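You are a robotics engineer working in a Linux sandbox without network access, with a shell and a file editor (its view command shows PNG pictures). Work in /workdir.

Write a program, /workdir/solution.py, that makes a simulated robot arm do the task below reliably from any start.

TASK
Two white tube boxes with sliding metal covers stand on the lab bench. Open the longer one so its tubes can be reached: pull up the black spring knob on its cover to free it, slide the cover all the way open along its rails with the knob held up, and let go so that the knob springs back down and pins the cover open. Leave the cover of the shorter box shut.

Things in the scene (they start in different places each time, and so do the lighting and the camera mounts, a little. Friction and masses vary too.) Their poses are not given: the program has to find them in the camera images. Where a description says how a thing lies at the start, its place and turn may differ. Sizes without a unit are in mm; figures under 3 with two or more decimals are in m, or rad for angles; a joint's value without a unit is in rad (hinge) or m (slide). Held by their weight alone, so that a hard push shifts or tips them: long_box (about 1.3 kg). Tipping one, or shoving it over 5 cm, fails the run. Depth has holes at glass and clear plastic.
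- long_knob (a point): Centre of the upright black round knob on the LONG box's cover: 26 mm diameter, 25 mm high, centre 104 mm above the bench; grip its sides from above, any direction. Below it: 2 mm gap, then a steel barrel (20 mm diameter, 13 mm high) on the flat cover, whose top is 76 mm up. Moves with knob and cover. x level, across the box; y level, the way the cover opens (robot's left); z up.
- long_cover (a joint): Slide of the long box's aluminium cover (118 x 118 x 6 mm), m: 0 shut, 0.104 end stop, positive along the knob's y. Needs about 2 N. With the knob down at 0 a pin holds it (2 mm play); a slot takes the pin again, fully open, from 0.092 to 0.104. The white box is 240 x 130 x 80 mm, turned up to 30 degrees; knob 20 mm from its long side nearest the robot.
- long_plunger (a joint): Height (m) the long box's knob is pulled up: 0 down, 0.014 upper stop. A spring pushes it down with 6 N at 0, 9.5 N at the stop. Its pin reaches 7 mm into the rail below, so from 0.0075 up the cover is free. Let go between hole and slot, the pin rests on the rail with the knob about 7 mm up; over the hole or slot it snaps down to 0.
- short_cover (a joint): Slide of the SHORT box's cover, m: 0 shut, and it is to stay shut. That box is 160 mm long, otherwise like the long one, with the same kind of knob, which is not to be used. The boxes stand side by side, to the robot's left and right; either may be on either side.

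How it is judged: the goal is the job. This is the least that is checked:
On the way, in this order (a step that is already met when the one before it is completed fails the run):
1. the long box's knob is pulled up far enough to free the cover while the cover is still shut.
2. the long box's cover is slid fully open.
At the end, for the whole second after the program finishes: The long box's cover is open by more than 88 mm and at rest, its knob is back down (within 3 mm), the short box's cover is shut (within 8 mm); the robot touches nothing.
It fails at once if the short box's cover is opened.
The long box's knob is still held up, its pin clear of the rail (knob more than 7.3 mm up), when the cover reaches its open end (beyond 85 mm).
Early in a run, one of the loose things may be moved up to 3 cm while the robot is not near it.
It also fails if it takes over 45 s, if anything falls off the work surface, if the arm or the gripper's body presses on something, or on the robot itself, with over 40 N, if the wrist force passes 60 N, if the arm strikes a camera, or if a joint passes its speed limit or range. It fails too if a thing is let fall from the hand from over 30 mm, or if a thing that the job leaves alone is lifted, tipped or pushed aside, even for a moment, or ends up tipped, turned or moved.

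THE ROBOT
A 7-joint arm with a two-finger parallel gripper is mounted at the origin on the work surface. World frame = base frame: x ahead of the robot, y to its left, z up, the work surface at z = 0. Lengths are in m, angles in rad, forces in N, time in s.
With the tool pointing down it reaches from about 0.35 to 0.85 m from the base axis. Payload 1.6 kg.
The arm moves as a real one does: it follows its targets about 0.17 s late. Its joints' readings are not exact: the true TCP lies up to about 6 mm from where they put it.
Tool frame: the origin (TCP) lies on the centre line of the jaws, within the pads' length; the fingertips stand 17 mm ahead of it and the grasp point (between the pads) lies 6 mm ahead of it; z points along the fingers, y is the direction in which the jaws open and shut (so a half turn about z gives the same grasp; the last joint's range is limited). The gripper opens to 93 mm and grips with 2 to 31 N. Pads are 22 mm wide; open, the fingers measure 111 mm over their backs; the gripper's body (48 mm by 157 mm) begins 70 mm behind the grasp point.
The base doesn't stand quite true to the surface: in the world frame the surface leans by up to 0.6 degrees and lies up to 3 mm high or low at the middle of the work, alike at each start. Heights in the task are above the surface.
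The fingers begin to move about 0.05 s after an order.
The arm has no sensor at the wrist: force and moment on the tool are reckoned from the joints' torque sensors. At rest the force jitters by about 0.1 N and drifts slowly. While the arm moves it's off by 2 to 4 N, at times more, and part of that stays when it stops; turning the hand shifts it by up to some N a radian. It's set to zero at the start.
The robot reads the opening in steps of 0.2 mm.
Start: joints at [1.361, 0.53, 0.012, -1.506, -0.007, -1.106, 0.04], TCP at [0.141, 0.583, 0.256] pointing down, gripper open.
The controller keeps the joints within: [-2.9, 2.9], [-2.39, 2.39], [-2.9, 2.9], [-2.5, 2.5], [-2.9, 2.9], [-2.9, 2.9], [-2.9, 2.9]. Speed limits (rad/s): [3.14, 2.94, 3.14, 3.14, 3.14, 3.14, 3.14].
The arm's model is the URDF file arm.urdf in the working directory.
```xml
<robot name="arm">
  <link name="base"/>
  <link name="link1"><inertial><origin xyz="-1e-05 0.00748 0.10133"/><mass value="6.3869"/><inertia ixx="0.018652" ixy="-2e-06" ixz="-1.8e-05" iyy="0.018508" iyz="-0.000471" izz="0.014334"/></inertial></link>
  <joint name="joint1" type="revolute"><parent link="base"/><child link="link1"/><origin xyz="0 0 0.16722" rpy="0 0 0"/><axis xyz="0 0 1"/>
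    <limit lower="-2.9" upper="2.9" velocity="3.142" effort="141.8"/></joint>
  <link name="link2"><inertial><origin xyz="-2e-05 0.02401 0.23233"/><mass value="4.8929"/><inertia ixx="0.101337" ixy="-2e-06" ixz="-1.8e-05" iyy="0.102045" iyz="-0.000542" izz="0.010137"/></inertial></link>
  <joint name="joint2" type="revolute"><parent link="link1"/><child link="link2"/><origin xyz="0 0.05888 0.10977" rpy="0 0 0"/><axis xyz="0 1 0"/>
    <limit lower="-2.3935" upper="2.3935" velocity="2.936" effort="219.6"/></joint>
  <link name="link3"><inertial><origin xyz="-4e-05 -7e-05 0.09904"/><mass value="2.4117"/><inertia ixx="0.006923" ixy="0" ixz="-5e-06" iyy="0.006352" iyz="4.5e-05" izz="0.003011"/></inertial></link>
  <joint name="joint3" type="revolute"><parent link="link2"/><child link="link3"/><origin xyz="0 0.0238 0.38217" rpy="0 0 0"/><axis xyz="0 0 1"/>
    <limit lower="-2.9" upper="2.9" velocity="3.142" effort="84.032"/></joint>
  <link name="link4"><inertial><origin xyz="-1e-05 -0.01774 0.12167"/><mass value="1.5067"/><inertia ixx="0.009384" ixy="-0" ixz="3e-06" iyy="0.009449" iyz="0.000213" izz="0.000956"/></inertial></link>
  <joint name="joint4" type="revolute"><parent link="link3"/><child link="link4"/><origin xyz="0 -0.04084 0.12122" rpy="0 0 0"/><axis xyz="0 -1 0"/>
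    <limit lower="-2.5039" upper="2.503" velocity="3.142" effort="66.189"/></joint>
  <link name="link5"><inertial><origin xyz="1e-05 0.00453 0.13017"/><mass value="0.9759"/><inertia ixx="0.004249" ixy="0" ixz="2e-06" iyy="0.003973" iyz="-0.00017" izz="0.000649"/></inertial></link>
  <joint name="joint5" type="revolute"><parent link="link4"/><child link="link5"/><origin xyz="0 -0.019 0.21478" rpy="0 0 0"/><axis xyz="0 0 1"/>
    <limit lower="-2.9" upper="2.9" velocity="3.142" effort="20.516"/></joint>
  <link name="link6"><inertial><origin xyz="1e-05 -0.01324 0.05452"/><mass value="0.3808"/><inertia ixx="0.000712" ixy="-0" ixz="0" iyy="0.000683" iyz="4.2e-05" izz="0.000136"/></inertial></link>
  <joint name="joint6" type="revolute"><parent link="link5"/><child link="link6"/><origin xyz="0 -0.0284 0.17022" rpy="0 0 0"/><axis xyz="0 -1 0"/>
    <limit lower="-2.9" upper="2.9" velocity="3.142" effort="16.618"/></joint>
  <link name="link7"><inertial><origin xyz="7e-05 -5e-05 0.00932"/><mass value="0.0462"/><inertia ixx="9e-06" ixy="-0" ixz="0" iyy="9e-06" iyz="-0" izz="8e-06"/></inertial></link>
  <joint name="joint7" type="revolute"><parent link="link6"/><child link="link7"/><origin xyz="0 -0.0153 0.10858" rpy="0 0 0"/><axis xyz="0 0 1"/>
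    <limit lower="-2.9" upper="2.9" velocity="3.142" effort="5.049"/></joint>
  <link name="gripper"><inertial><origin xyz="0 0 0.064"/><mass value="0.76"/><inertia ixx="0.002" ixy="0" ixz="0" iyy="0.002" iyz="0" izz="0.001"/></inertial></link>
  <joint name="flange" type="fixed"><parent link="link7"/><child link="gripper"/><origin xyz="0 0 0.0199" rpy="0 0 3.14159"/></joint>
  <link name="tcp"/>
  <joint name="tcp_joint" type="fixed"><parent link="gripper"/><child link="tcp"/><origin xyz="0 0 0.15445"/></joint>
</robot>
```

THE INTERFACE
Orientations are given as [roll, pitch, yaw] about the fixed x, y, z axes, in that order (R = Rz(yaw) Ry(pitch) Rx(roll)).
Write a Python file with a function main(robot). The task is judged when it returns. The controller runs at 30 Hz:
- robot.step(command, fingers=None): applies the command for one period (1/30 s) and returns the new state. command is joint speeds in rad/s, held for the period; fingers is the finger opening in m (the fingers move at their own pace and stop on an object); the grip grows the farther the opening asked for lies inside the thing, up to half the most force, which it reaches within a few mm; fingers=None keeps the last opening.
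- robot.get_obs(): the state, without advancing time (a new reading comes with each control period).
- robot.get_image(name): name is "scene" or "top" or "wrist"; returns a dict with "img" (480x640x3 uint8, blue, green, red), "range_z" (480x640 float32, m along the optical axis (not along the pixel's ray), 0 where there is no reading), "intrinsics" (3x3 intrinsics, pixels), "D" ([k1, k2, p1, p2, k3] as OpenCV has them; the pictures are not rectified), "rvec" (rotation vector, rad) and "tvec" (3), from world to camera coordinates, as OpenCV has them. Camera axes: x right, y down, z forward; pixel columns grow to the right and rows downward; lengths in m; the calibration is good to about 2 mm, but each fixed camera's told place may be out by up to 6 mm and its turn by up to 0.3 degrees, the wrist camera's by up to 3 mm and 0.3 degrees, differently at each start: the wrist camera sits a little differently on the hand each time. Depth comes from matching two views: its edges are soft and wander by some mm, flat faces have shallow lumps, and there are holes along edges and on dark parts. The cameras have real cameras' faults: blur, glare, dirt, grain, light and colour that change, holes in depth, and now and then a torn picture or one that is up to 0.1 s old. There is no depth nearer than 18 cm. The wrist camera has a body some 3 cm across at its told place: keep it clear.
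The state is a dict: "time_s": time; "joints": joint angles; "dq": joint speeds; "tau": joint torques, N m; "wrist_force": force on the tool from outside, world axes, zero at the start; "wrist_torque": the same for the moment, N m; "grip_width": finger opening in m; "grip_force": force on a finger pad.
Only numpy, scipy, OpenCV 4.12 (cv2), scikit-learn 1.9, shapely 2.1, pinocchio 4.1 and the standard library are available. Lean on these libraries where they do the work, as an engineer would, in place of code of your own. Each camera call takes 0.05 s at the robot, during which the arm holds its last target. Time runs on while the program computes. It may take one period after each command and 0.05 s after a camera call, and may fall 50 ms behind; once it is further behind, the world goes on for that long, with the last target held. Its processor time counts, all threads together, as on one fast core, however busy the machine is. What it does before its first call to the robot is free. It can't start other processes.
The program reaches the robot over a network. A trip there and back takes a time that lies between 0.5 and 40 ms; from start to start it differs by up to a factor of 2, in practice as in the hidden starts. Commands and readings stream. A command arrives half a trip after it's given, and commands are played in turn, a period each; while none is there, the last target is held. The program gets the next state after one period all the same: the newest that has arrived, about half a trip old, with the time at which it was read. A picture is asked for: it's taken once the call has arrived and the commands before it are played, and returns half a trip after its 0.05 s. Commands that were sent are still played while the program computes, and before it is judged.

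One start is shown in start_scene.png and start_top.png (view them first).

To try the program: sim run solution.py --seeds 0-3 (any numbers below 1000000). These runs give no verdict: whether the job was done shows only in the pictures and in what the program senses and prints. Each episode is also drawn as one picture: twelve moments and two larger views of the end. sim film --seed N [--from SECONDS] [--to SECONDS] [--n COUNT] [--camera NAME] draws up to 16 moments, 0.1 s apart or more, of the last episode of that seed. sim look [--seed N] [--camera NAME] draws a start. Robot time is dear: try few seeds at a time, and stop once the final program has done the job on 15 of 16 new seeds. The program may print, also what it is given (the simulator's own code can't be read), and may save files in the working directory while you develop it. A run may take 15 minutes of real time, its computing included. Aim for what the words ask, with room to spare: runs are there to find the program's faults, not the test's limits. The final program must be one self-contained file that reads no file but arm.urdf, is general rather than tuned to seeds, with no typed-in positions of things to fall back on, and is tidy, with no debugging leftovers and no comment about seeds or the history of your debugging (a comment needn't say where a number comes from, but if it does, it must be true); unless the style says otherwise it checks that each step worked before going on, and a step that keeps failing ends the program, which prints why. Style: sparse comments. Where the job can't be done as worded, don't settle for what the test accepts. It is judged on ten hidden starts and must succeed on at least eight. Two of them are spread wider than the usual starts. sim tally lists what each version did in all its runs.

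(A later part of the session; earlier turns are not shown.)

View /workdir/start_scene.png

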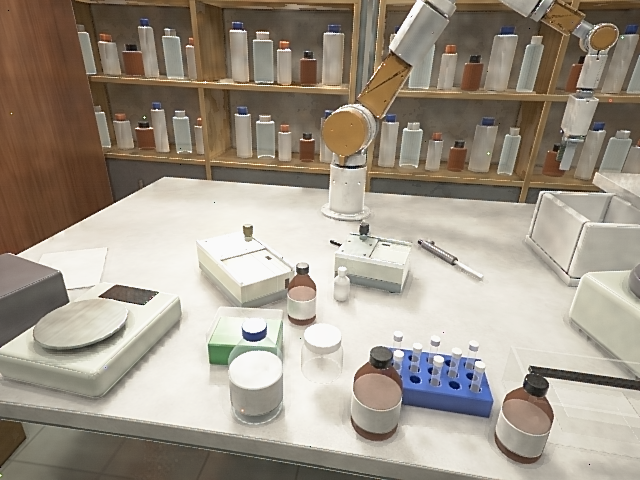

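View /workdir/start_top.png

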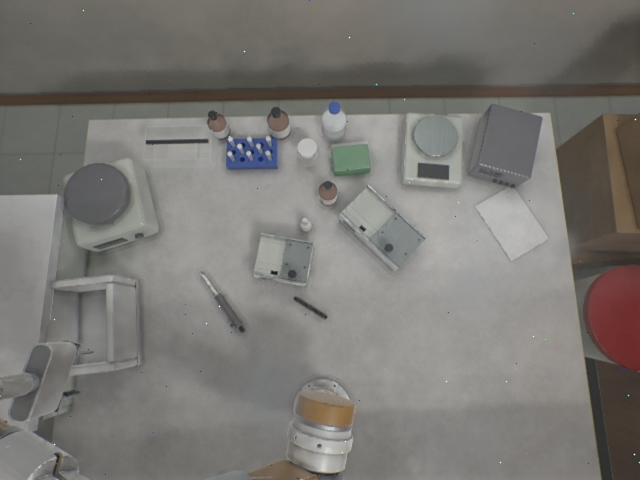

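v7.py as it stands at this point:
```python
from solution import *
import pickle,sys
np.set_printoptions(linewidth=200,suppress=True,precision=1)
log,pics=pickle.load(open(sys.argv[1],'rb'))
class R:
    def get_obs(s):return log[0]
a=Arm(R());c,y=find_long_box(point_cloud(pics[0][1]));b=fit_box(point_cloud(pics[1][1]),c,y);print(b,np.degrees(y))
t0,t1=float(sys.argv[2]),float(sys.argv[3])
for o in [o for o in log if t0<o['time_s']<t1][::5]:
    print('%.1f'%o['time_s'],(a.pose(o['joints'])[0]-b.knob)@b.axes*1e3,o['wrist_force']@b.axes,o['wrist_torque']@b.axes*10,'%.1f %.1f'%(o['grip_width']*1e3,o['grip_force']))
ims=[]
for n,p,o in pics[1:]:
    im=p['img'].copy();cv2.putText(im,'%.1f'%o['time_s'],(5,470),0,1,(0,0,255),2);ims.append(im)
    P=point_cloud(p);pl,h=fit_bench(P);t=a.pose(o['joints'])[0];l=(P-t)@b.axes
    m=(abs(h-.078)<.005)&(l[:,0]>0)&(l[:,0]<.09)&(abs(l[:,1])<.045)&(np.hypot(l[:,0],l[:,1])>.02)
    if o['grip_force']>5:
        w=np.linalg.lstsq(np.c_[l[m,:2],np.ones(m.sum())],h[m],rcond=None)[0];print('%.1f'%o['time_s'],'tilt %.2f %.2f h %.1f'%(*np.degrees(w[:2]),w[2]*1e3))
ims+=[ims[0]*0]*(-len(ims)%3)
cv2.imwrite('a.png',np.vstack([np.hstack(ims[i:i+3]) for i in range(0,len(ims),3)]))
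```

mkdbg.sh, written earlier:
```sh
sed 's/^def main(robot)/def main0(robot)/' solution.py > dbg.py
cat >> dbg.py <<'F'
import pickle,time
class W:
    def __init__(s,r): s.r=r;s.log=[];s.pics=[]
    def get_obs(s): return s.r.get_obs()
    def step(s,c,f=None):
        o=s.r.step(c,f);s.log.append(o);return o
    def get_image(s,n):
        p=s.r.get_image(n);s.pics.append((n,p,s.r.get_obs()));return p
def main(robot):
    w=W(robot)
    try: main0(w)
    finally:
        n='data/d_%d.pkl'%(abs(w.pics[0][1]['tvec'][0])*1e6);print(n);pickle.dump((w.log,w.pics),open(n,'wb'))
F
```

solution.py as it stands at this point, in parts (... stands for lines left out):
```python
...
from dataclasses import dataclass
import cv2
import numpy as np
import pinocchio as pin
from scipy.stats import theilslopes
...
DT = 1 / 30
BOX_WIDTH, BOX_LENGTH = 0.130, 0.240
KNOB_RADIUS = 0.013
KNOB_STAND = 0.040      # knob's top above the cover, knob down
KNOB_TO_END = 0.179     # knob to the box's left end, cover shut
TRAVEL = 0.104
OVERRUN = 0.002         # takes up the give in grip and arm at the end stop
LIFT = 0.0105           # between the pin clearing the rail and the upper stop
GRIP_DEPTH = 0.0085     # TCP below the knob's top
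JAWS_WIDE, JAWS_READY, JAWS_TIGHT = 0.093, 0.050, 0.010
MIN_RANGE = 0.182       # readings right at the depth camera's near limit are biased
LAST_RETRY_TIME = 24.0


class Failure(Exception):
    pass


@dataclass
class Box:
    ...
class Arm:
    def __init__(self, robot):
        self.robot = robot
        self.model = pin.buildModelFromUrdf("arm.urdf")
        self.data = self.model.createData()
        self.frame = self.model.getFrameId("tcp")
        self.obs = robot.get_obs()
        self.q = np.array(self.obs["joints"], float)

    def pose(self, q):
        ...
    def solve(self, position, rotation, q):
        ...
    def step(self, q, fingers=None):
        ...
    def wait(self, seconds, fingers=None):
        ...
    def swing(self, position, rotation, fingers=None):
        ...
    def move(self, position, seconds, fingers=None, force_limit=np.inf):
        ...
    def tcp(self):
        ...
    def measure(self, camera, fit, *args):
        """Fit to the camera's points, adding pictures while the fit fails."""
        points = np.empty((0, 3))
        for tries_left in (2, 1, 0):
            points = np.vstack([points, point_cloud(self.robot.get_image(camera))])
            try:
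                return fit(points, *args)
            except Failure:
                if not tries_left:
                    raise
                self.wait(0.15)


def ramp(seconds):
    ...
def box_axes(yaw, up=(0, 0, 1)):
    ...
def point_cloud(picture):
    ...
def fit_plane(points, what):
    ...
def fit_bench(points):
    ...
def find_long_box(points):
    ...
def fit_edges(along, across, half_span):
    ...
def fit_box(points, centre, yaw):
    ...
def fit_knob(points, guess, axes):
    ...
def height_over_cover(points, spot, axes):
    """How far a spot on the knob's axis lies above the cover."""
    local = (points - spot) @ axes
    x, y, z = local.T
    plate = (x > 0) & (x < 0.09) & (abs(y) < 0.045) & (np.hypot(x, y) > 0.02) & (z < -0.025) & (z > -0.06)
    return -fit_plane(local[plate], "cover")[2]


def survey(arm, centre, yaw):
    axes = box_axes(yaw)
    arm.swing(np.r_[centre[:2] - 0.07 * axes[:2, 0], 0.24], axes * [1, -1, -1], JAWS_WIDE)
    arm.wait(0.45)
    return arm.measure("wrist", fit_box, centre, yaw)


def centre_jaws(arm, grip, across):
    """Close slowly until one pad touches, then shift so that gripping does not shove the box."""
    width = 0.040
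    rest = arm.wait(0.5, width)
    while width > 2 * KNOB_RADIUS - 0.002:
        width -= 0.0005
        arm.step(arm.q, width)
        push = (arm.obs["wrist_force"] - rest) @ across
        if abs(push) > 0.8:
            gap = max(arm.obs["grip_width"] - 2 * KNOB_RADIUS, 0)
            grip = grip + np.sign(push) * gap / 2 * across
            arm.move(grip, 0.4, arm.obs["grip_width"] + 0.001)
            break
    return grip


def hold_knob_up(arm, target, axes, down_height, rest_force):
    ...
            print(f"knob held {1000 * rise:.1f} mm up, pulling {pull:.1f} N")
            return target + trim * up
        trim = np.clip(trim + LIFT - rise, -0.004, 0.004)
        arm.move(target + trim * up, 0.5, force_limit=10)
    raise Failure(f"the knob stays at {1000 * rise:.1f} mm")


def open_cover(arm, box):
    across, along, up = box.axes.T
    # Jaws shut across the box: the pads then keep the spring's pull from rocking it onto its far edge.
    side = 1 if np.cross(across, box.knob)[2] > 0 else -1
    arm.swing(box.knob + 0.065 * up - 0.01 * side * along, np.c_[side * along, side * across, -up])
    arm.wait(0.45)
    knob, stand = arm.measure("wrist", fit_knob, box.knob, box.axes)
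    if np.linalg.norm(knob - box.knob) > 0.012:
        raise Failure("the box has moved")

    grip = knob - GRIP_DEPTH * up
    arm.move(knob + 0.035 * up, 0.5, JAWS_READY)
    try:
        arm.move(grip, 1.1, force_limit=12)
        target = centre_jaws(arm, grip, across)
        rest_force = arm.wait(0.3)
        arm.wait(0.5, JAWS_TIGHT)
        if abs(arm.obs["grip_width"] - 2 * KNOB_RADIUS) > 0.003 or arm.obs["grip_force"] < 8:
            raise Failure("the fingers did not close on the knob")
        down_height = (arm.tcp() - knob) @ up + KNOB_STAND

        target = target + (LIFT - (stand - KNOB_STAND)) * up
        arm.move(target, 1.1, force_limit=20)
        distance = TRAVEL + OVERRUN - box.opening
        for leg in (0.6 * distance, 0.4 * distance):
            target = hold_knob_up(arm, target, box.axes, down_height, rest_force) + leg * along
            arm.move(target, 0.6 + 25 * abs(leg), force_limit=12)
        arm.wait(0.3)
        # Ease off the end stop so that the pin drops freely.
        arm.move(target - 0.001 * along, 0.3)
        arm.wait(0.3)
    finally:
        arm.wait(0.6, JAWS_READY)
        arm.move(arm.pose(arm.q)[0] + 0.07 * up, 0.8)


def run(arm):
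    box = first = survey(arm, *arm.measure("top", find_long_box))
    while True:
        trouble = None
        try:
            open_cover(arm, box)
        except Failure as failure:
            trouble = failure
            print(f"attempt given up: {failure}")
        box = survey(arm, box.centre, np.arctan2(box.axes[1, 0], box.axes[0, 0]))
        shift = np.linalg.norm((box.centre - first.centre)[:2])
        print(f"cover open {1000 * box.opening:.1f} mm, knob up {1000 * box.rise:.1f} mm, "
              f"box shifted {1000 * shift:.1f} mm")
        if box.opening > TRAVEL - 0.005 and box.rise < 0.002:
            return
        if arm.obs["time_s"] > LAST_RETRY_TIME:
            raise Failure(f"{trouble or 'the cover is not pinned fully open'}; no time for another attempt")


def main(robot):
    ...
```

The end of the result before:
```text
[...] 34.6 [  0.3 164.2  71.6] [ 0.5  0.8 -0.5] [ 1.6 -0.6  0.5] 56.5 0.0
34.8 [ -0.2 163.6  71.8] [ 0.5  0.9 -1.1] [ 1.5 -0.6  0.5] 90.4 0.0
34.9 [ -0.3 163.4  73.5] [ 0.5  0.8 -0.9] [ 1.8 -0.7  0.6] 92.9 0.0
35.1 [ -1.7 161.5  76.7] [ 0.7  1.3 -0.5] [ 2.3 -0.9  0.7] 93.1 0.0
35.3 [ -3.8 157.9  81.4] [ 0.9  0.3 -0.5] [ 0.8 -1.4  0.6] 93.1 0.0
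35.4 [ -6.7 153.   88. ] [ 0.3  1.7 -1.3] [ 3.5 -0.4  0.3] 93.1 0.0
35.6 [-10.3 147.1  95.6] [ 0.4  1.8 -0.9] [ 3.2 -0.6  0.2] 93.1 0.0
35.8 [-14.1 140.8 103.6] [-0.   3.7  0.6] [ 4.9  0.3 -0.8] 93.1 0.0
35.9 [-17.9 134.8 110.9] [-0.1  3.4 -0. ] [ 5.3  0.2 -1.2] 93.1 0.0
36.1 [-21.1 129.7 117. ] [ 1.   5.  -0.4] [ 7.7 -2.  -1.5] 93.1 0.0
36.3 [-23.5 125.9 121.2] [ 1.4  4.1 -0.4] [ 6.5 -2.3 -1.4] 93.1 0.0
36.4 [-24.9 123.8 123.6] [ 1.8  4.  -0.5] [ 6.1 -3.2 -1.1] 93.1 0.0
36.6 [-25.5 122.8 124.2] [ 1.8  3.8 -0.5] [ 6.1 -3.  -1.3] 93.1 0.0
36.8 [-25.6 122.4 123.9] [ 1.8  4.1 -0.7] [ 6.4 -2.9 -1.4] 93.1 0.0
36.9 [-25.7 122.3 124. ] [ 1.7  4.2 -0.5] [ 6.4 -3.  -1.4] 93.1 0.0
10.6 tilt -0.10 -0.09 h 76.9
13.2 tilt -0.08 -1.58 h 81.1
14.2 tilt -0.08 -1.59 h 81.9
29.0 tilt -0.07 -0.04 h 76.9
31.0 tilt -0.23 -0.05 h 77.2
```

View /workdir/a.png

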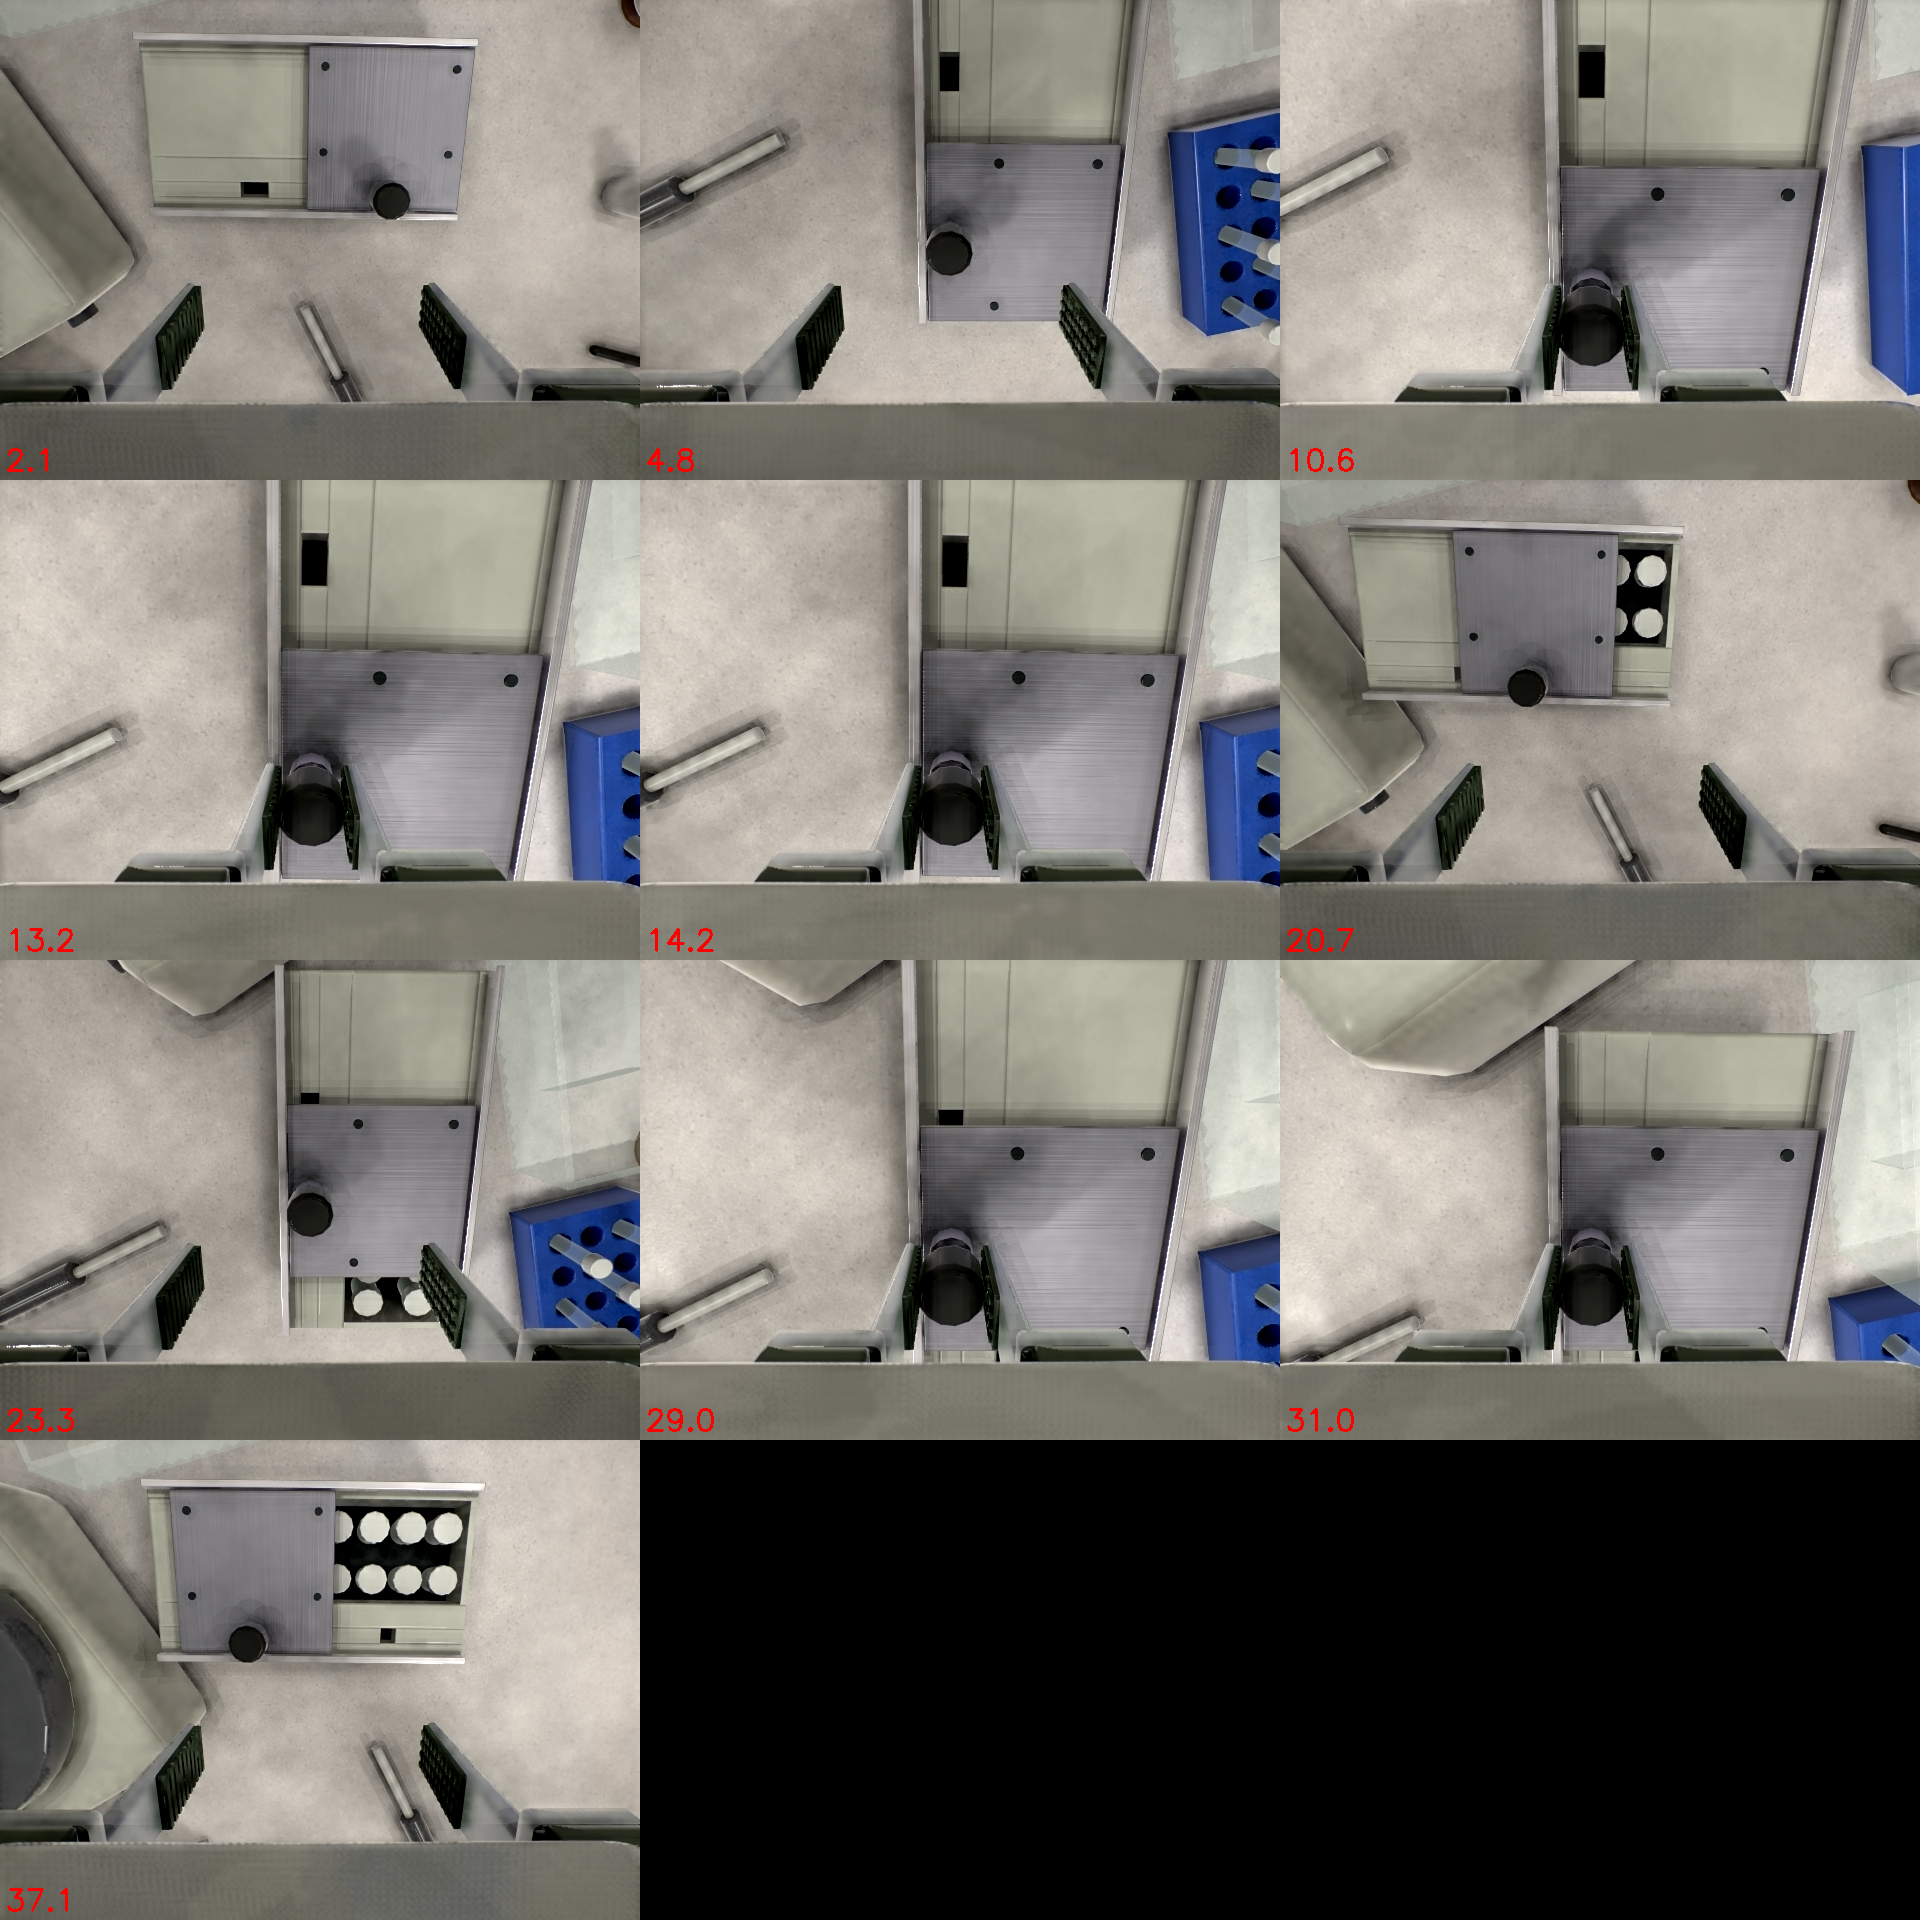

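```bash
cd /workdir; python - <<'E'
s=open('solution.py').read()
def rep(a,b):
    global s
    assert s.count(a)==1,a
    s=s.replace(a,b)
rep("LIFT = 0.0105 ","LIFT = 0.010  ")
rep("LAST_RETRY_TIME = 24.0\n","CHECK_STOPS = (0.008, 0.022, 0.046, 0.072)\nMAX_DRAG = 0.030\nDEADLINE = 43.0\n")
rep("""        self.q = np.array(self.obs["joints"], float)
""","""        self.q = np.array(self.obs["joints"], float)
""")
rep('''def survey(arm''','''def right_end(points, spot, axes):
    """Place of the box's right end along its length, from the knob held at spot.

    The box is too near for depth, so its outline against the bench is used.
    """
    raise NotImplementedError


def survey(arm''')
a=s.index("def right_end");b=s.index("def survey")
s=s[:a]+'''def right_end(points, eye, box):
    """Where the box ends on the right, from its outline against the bench: it is too near for depth."""
    bench = (points[fit_bench(points)[1] < 0.045] - box.centre) @ box.axes
    eye = (eye - box.centre) @ box.axes
    x, y, _ = (eye + (bench - eye) * (eye[2] / (eye[2] - bench[:, 2:]))).T
    beyond = (x > -0.055) & (x < 0) & (y < -0.07)
    strips = [y[beyond & (abs(x - s) < 0.0025)] for s in np.arange(-0.05, 0, 0.005)]
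    edge = [strip.max() for strip in strips if len(strip) > 10]
    if len(edge) < 3:
        raise Failure("cannot see the end of the box")
    return np.median(edge)


'''+s[b:]
rep("def centre_jaws(arm, grip, across)","def centre_jaws(arm, grip, jaw_axis)")
rep("- rest) @ across","- rest) @ jaw_axis")
rep("gap / 2 * across","gap / 2 * jaw_axis")
rep("(x > 0) & (x < 0.09) & (abs(y) < 0.045)","(x > -0.005) & (x < 0.09) & (abs(y) < 0.05)")
rep('''def open_cover(arm, box):
    across, along, up = box.axes.T
    # Jaws shut across the box: the pads then keep the spring's pull from rocking it onto its far edge.
    side = 1 if np.cross(across, box.knob)[2] > 0 else -1
    arm.swing(box.knob + 0.065 * up - 0.01 * side * along, np.c_[side * along, side * across, -up])
''','''def slide(arm, target, box, down_height, rest_force):
    """Slide in short legs, checking before each that the knob is up and the box has stayed behind."""
    along = box.axes[:, 1]
    travelled, ends = box.opening, []
    while True:
        target = hold_knob_up(arm, target, box.axes, down_height, rest_force)
        if box.opening < CHECK_STOPS[-1]:
            ends.append(arm.measure("wrist", lambda points: right_end(points, arm.eye, box)))
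        drag = ends[-1] - ends[0] if ends else 0
        print(f"  drag {1000*drag:.1f} {ends[-1:]}")
        if drag > MAX_DRAG:
            raise Failure("the box is being dragged along")
        opening = travelled - drag
        stops = [stop for stop in CHECK_STOPS if stop > opening + 0.005]
        leg = (stops[0] if stops else TRAVEL + OVERRUN) - opening
        target, travelled = target + leg * along, travelled + leg
        arm.move(target, 0.6 + 20 * abs(leg), force_limit=12)
        if not stops:
            return target


def open_cover(arm, box):
    across, along, up = box.axes.T
    # The spring and the push nearly tip the box towards its far left corner; diagonal jaws resist that.
    ahead, jaw_axis = (across - along) / np.sqrt(2), -(across + along) / np.sqrt(2)
    arm.swing(box.knob + 0.065 * up - 0.01 * ahead, np.c_[ahead, jaw_axis, -up])
''')
rep("centre_jaws(arm, grip, across)\n        rest","centre_jaws(arm, grip, jaw_axis)\n        rest")
a=s.index("        distance = TRAVEL");b=s.index("        arm.wait(0.3)\n        # Ease")
s=s[:a]+"        target = slide(arm, target, box, down_height, rest_force)\n"+s[b:]
rep('''            points = np.vstack([points, point_cloud(self.robot.get_image(camera))])
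''','''            picture = self.robot.get_image(camera)
            self.eye = -picture["tvec"] @ cv2.Rodrigues(picture["rvec"])[0]
            points = np.vstack([points, point_cloud(picture)])
''')
rep('''        self.q = np.array(self.obs["joints"], float)
''','''        self.q = np.array(self.obs["joints"], float)
        self.eye = None     # where the last picture was taken from
''')
rep('arm.obs["time_s"] > LAST_RETRY_TIME','arm.obs["time_s"] + 14 + 70 * (TRAVEL - box.opening) > DEADLINE')
open('solution.py','w').write(s)
E
sh mkdbg.sh; sim run dbg.py --seeds 4; python v7.py data/d_60770.pkl 7 20
```

View /workdir/a.png

```text
seed 4: ran (24.51 s, 0.3 s of it while the program computed)
  peaks (forces smoothed over 0.04 s; joint_speed as a share of its limit): {'wrist_N': 9.54, 'joint_speed': 0.33}
  printed:
    knob held 9.4 mm up, pulling 8.9 N
      drag 0.0 [np.float64(-0.1225592248196703)]
    knob held 9.8 mm up, pulling 8.3 N
      drag 1.2 [np.float64(-0.12134898504645131)]
    knob held 10.2 mm up, pulling 8.0 N
      drag 1.6 [np.float64(-0.12100328121905982)]
    knob held 10.7 mm up, pulling 8.6 N
      drag 2.1 [np.float64(-0.12041936344599036)]
    knob held 10.0 mm up, pulling 7.9 N
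      drag 2.6 [np.float64(-0.11994414804787701)]
    cover open 103.4 mm, knob up 0.3 mm, box shifted 5.1 mm
    Done: the long box's cover is pinned open.
    data/d_60770.pkl
seed 4 drawn, picture: /workdir/pics/film_16_4.png
1 run
Box(axes=array([[ 1. ,  0.2, -0. ],
       [-0.2,  1. , -0. ],
       [ 0. ,  0. ,  1. ]]), centre=array([0.6, 0.3, 0.1]), knob=array([0.6, 0.3, 0.1]), opening=np.float64(-0.001170564965975715), rise=np.float64(8.295294189428898e-05)) -12.000000000000002
7.0 [ 1.  -1.6 -7.4] [2.4 4.8 0.3] [ 6.9 -3.4 -2.8] 29.6 0.0
7.2 [ 1.1 -1.5 -7.5] [2.4 4.7 0.4] [ 6.9 -3.5 -2.8] 30.7 0.0
7.3 [ 0.1 -2.3 -8.1] [2.8 5.2 0.4] [ 7.6 -4.1 -3.2] 30.9 0.0
7.5 [-0.2 -2.6 -7.5] [ 2.8  5.2 -0.4] [ 7.5 -4.  -3. ] 30.9 0.0
7.7 [-0.1 -2.5 -7.3] [ 2.6  5.  -0.4] [ 7.4 -4.2 -3.1] 30.9 0.0
7.8 [-0.2 -2.6 -7.3] [ 2.6  5.1 -0.5] [ 7.5 -4.  -3.1] 25.4 15.5
8.0 [-0.2 -2.6 -7.3] [ 2.4  5.  -0.4] [ 7.7 -3.9 -3.2] 25.4 15.5
8.2 [-0.2 -2.6 -7.3] [ 2.2  5.1 -0.5] [ 7.6 -4.1 -3.2] 25.4 15.5
8.3 [-0.2 -2.6 -7.3] [ 2.4  4.9 -0.9] [ 7.8 -4.1 -3.2] 25.4 15.5
8.5 [-0.3 -2.6 -7.2] [ 4.   6.1 -6.4] [ 9.1 -6.5 -3.2] 25.4 15.5
8.7 [-0.3 -2.7 -6. ] [ 5.6  7.6 -7.7] [ 12.4 -10.1  -3. ] 25.4 15.5
8.8 [-0.4 -2.8 -2.9] [ 4.8  6.  -8.8] [ 9.7 -8.5 -2.3] 25.4 15.5
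9.0 [-0.5 -2.9 -0.3] [ 4.2  5.8 -9.3] [ 9.8 -7.6 -2.5] 25.4 15.5
9.2 [-0.5 -2.9  1.4] [ 4.1  6.  -9.1] [ 9.6 -6.7 -2.5] 25.4 15.5
9.3 [-0.4 -2.9  2.1] [ 3.8  5.5 -9.1] [ 9.1 -6.2 -2.4] 25.4 15.5
9.5 [-0.3 -2.9  2.3] [ 3.6  5.4 -9. ] [ 8.6 -5.9 -2.5] 25.4 15.5
9.8 [-0.3 -2.9  2.4] [ 3.8  4.8 -9.3] [ 7.5 -6.1 -2.3] 25.4 15.5
9.9 [-0.2 -2.9  2.4] [ 3.6  4.5 -9.2] [ 6.6 -5.9 -2.4] 25.4 15.5
10.1 [ 0.  -2.6  3. ] [ 2.9  2.9 -9. ] [ 3.6 -3.8 -2.6] 25.4 15.5
10.3 [-0.1  0.   2.7] [ 1.3  1.9 -8.1] [ 1.3 -1.  -2.7] 25.4 15.5
10.4 [-0.1  4.   2.4] [ 1.1  1.3 -7.7] [ 0.6 -0.2 -2.5] 25.4 15.5
10.6 [-0.1  5.9  2.4] [ 1.2  2.1 -7.4] [ 1.6  0.2 -3. ] 25.4 15.5
10.8 [-0.1  6.2  2.5] [ 1.1  1.6 -7.6] [ 1.4  0.1 -3. ] 25.4 15.5
10.9 [-0.   6.2  2.6] [ 1.1  1.9 -7.9] [ 1.5  0.2 -3. ] 25.4 15.5
11.2 [-0.   6.3  2.6] [ 1.   1.9 -7.8] [ 1.6  0.2 -2.9] 25.4 15.5
11.3 [-0.   6.3  2.7] [ 1.1  2.  -7.9] [ 2.   0.1 -3. ] 25.4 15.5
11.5 [-0.1  6.4  3.3] [ 1.2  2.4 -8. ] [ 2.6  0.  -3.2] 25.4 15.5
11.7 [-0.1  6.5  4.1] [ 1.4  3.  -8.6] [ 2.8 -0.5 -3.4] 25.4 15.5
11.8 [-0.1  6.5  4.2] [ 1.5  2.8 -8.6] [ 3.  -0.8 -3.4] 25.4 15.5
12.1 [-0.1  6.5  4.3] [ 1.6  2.9 -8.7] [ 2.9 -1.  -3.4] 25.4 15.5
12.3 [-0.2  6.8  4.5] [ 1.5  2.5 -8.7] [ 2.2 -0.6 -3.5] 25.4 15.5
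12.4 [-0.1  9.3  5.1] [ 1.3  2.4 -8.2] [ 1.8  0.1 -3.6] 25.4 15.5
12.6 [-0.1 14.   4.5] [ 1.4  3.  -8.7] [ 2.9 -0.3 -4.1] 25.4 15.5
12.8 [-0.1 18.7  4.2] [ 2.   2.6 -8.1] [ 2.5 -1.2 -3.9] 25.4 15.5
12.9 [-0.1 21.2  4.2] [ 1.6  2.5 -8.3] [ 2.3 -0.8 -3.8] 25.4 15.5
13.1 [-0.1 21.6  4.3] [ 1.7  2.5 -8.6] [ 2.2 -0.9 -3.8] 25.4 15.5
13.3 [-0.1 21.6  4.4] [ 1.5  2.4 -8.1] [ 2.5 -0.9 -3.9] 25.4 15.5
13.5 [-0.1 21.7  4.3] [ 1.5  2.6 -8.5] [ 2.6 -0.9 -4. ] 25.4 15.5
13.7 [-0.2 22.4  4.4] [ 1.6  2.7 -8.5] [ 2.9 -0.8 -4.1] 25.4 15.5
13.9 [-0.1 25.4  4.4] [ 2.2  2.5 -9. ] [ 2.6 -1.6 -4.3] 25.4 15.5
14.0 [-0.1 31.1  4.3] [ 2.6  2.2 -8. ] [ 2.3 -2.2 -4.1] 25.4 15.5
14.2 [-0.1 37.7  4.2] [ 2.7  2.2 -8.6] [ 2.6 -2.8 -4.2] 25.4 15.5
14.4 [-0.1 43.   4.2] [ 2.7  3.1 -8.8] [ 3.5 -2.7 -4.5] 25.4 15.5
14.5 [-0.1 45.5  4.2] [ 2.8  3.5 -8.7] [ 4.  -3.  -4.7] 25.4 15.5
14.7 [-0.1 45.9  4.4] [ 2.8  3.2 -9. ] [ 3.8 -3.1 -4.6] 25.4 15.5
14.9 [-0.1 45.9  4.4] [ 2.8  3.2 -8.7] [ 3.8 -3.1 -4.5] 25.4 15.5
15.1 [-0.1 46.   4.4] [ 2.9  3.  -8.8] [ 3.5 -3.1 -4.4] 25.4 15.5
15.3 [-0.1 46.7  4.4] [ 3.1  3.1 -9.6] [ 3.3 -3.7 -4.5] 25.4 15.5
15.5 [-0.1 49.7  4.4] [ 2.6  3.  -8.6] [ 3.3 -2.7 -4.5] 25.4 15.5
15.6 [-0.1 55.6  4.3] [ 2.9  2.3 -8.4] [ 2.6 -3.3 -4.2] 25.4 15.5
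15.8 [-0.1 62.7  4.2] [ 2.6  2.6 -7.8] [ 2.9 -2.4 -4.2] 25.4 15.5
16.0 [-0.1 68.6  4.2] [ 2.3  2.5 -8.7] [ 2.8 -2.8 -4.1] 25.4 15.5
16.1 [-0.1 71.7  4.2] [ 2.4  2.2 -8.8] [ 2.6 -3.  -3.9] 25.4 15.5
16.3 [-0.1 72.4  4.4] [ 2.   1.8 -9.2] [ 2.  -2.5 -3.6] 25.4 15.5
16.5 [-0.1 72.5  4.5] [ 2.   1.8 -8.9] [ 2.  -2.4 -3.5] 25.4 15.5
16.7 [-0.1 72.6  4.4] [ 2.   2.1 -8.6] [ 2.1 -2.1 -3.7] 25.4 15.5
16.9 [-0.2 72.6  4.3] [ 1.9  1.9 -8.7] [ 2.4 -2.1 -3.7] 25.4 15.5
17.0 [-0.1 72.7  3.7] [ 1.5  1.9 -8.6] [ 2.1 -1.4 -3.6] 25.4 15.5
17.2 [-0.  72.8  3.3] [ 0.8  2.1 -8.2] [ 2.1 -0.3 -3.6] 25.4 15.5
17.4 [ 0.  72.9  3.3] [ 0.8  2.1 -8. ] [ 2.1 -0.2 -3.6] 25.4 15.5
17.6 [-0.  72.9  3.2] [ 1.3  2.4 -8.1] [ 3.1 -0.7 -3.9] 25.4 15.5
17.8 [-0.1 72.9  3.1] [ 1.3  2.4 -8.2] [ 3.  -1.  -3.8] 25.4 15.5
17.9 [-0.5 73.6  2.6] [ 1.8  2.1 -8.1] [ 2.9 -2.3 -3.9] 25.4 15.5
18.1 [-0.2 77.9  2.9] [ 3.1  1.8 -8.4] [ 2.1 -4.  -3.8] 25.4 15.5
18.3 [-0.2 84.8  2.9] [ 3.2  1.2 -9.4] [ 0.9 -4.5 -3.4] 25.4 15.5
18.4 [-0.2 92.9  2.8] [ 3.4  1.3 -9. ] [ 1.3 -5.6 -3.5] 25.4 15.5
18.6 [ -0.2 100.1   2.8] [ 3.4  0.9 -9.6] [ 0.8 -5.3 -3.2] 25.4 15.5
18.8 [ -0.3 104.6   2.8] [ 2.2  0.8 -8.7] [ 0.6 -3.1 -3.9] 25.4 15.5
18.9 [ -0.3 106.5   2.9] [ 2.1  0.6 -8.4] [-0.  -2.5 -4. ] 25.4 15.5
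19.1 [ -0.2 106.9   3.1] [ 1.8  0.5 -8.9] [-0.2 -2.5 -4. ] 25.4 15.5
19.3 [ -0.2 107.    3.1] [ 1.9  0.4 -8.8] [-0.3 -2.2 -3.9] 25.4 15.5
19.4 [ -0.2 107.    3.1] [ 1.7  0.4 -8.7] [-0.3 -2.1 -4. ] 25.4 15.5
19.6 [ -0.3 106.9   2.8] [ 1.9  1.5 -8.6] [ 1.1 -2.  -4.3] 25.4 15.5
19.8 [ -0.4 106.9   2.9] [ 2.   2.1 -8.9] [ 2.4 -2.5 -4.3] 25.4 15.5
19.9 [  0.3 107.7   4.7] [1.1 4.6 0.1] [ 6.8 -1.6 -2.7] 44.9 0.0
9.7 tilt -0.44 0.36 h 77.1
9.7 tilt -0.44 0.31 h 77.1
11.0 tilt -1.15 0.37 h 78.5
11.9 tilt -0.93 0.03 h 78.7
12.0 tilt -0.92 0.07 h 78.7
13.3 tilt -1.11 0.26 h 78.5
13.4 tilt -1.05 0.24 h 78.5
14.9 tilt -0.96 0.28 h 78.2
15.0 tilt -1.01 0.33 h 78.2
16.6 tilt -0.68 0.29 h 77.8
17.5 tilt -0.83 0.35 h 77.8
17.6 tilt -0.84 0.36 h 77.8
```

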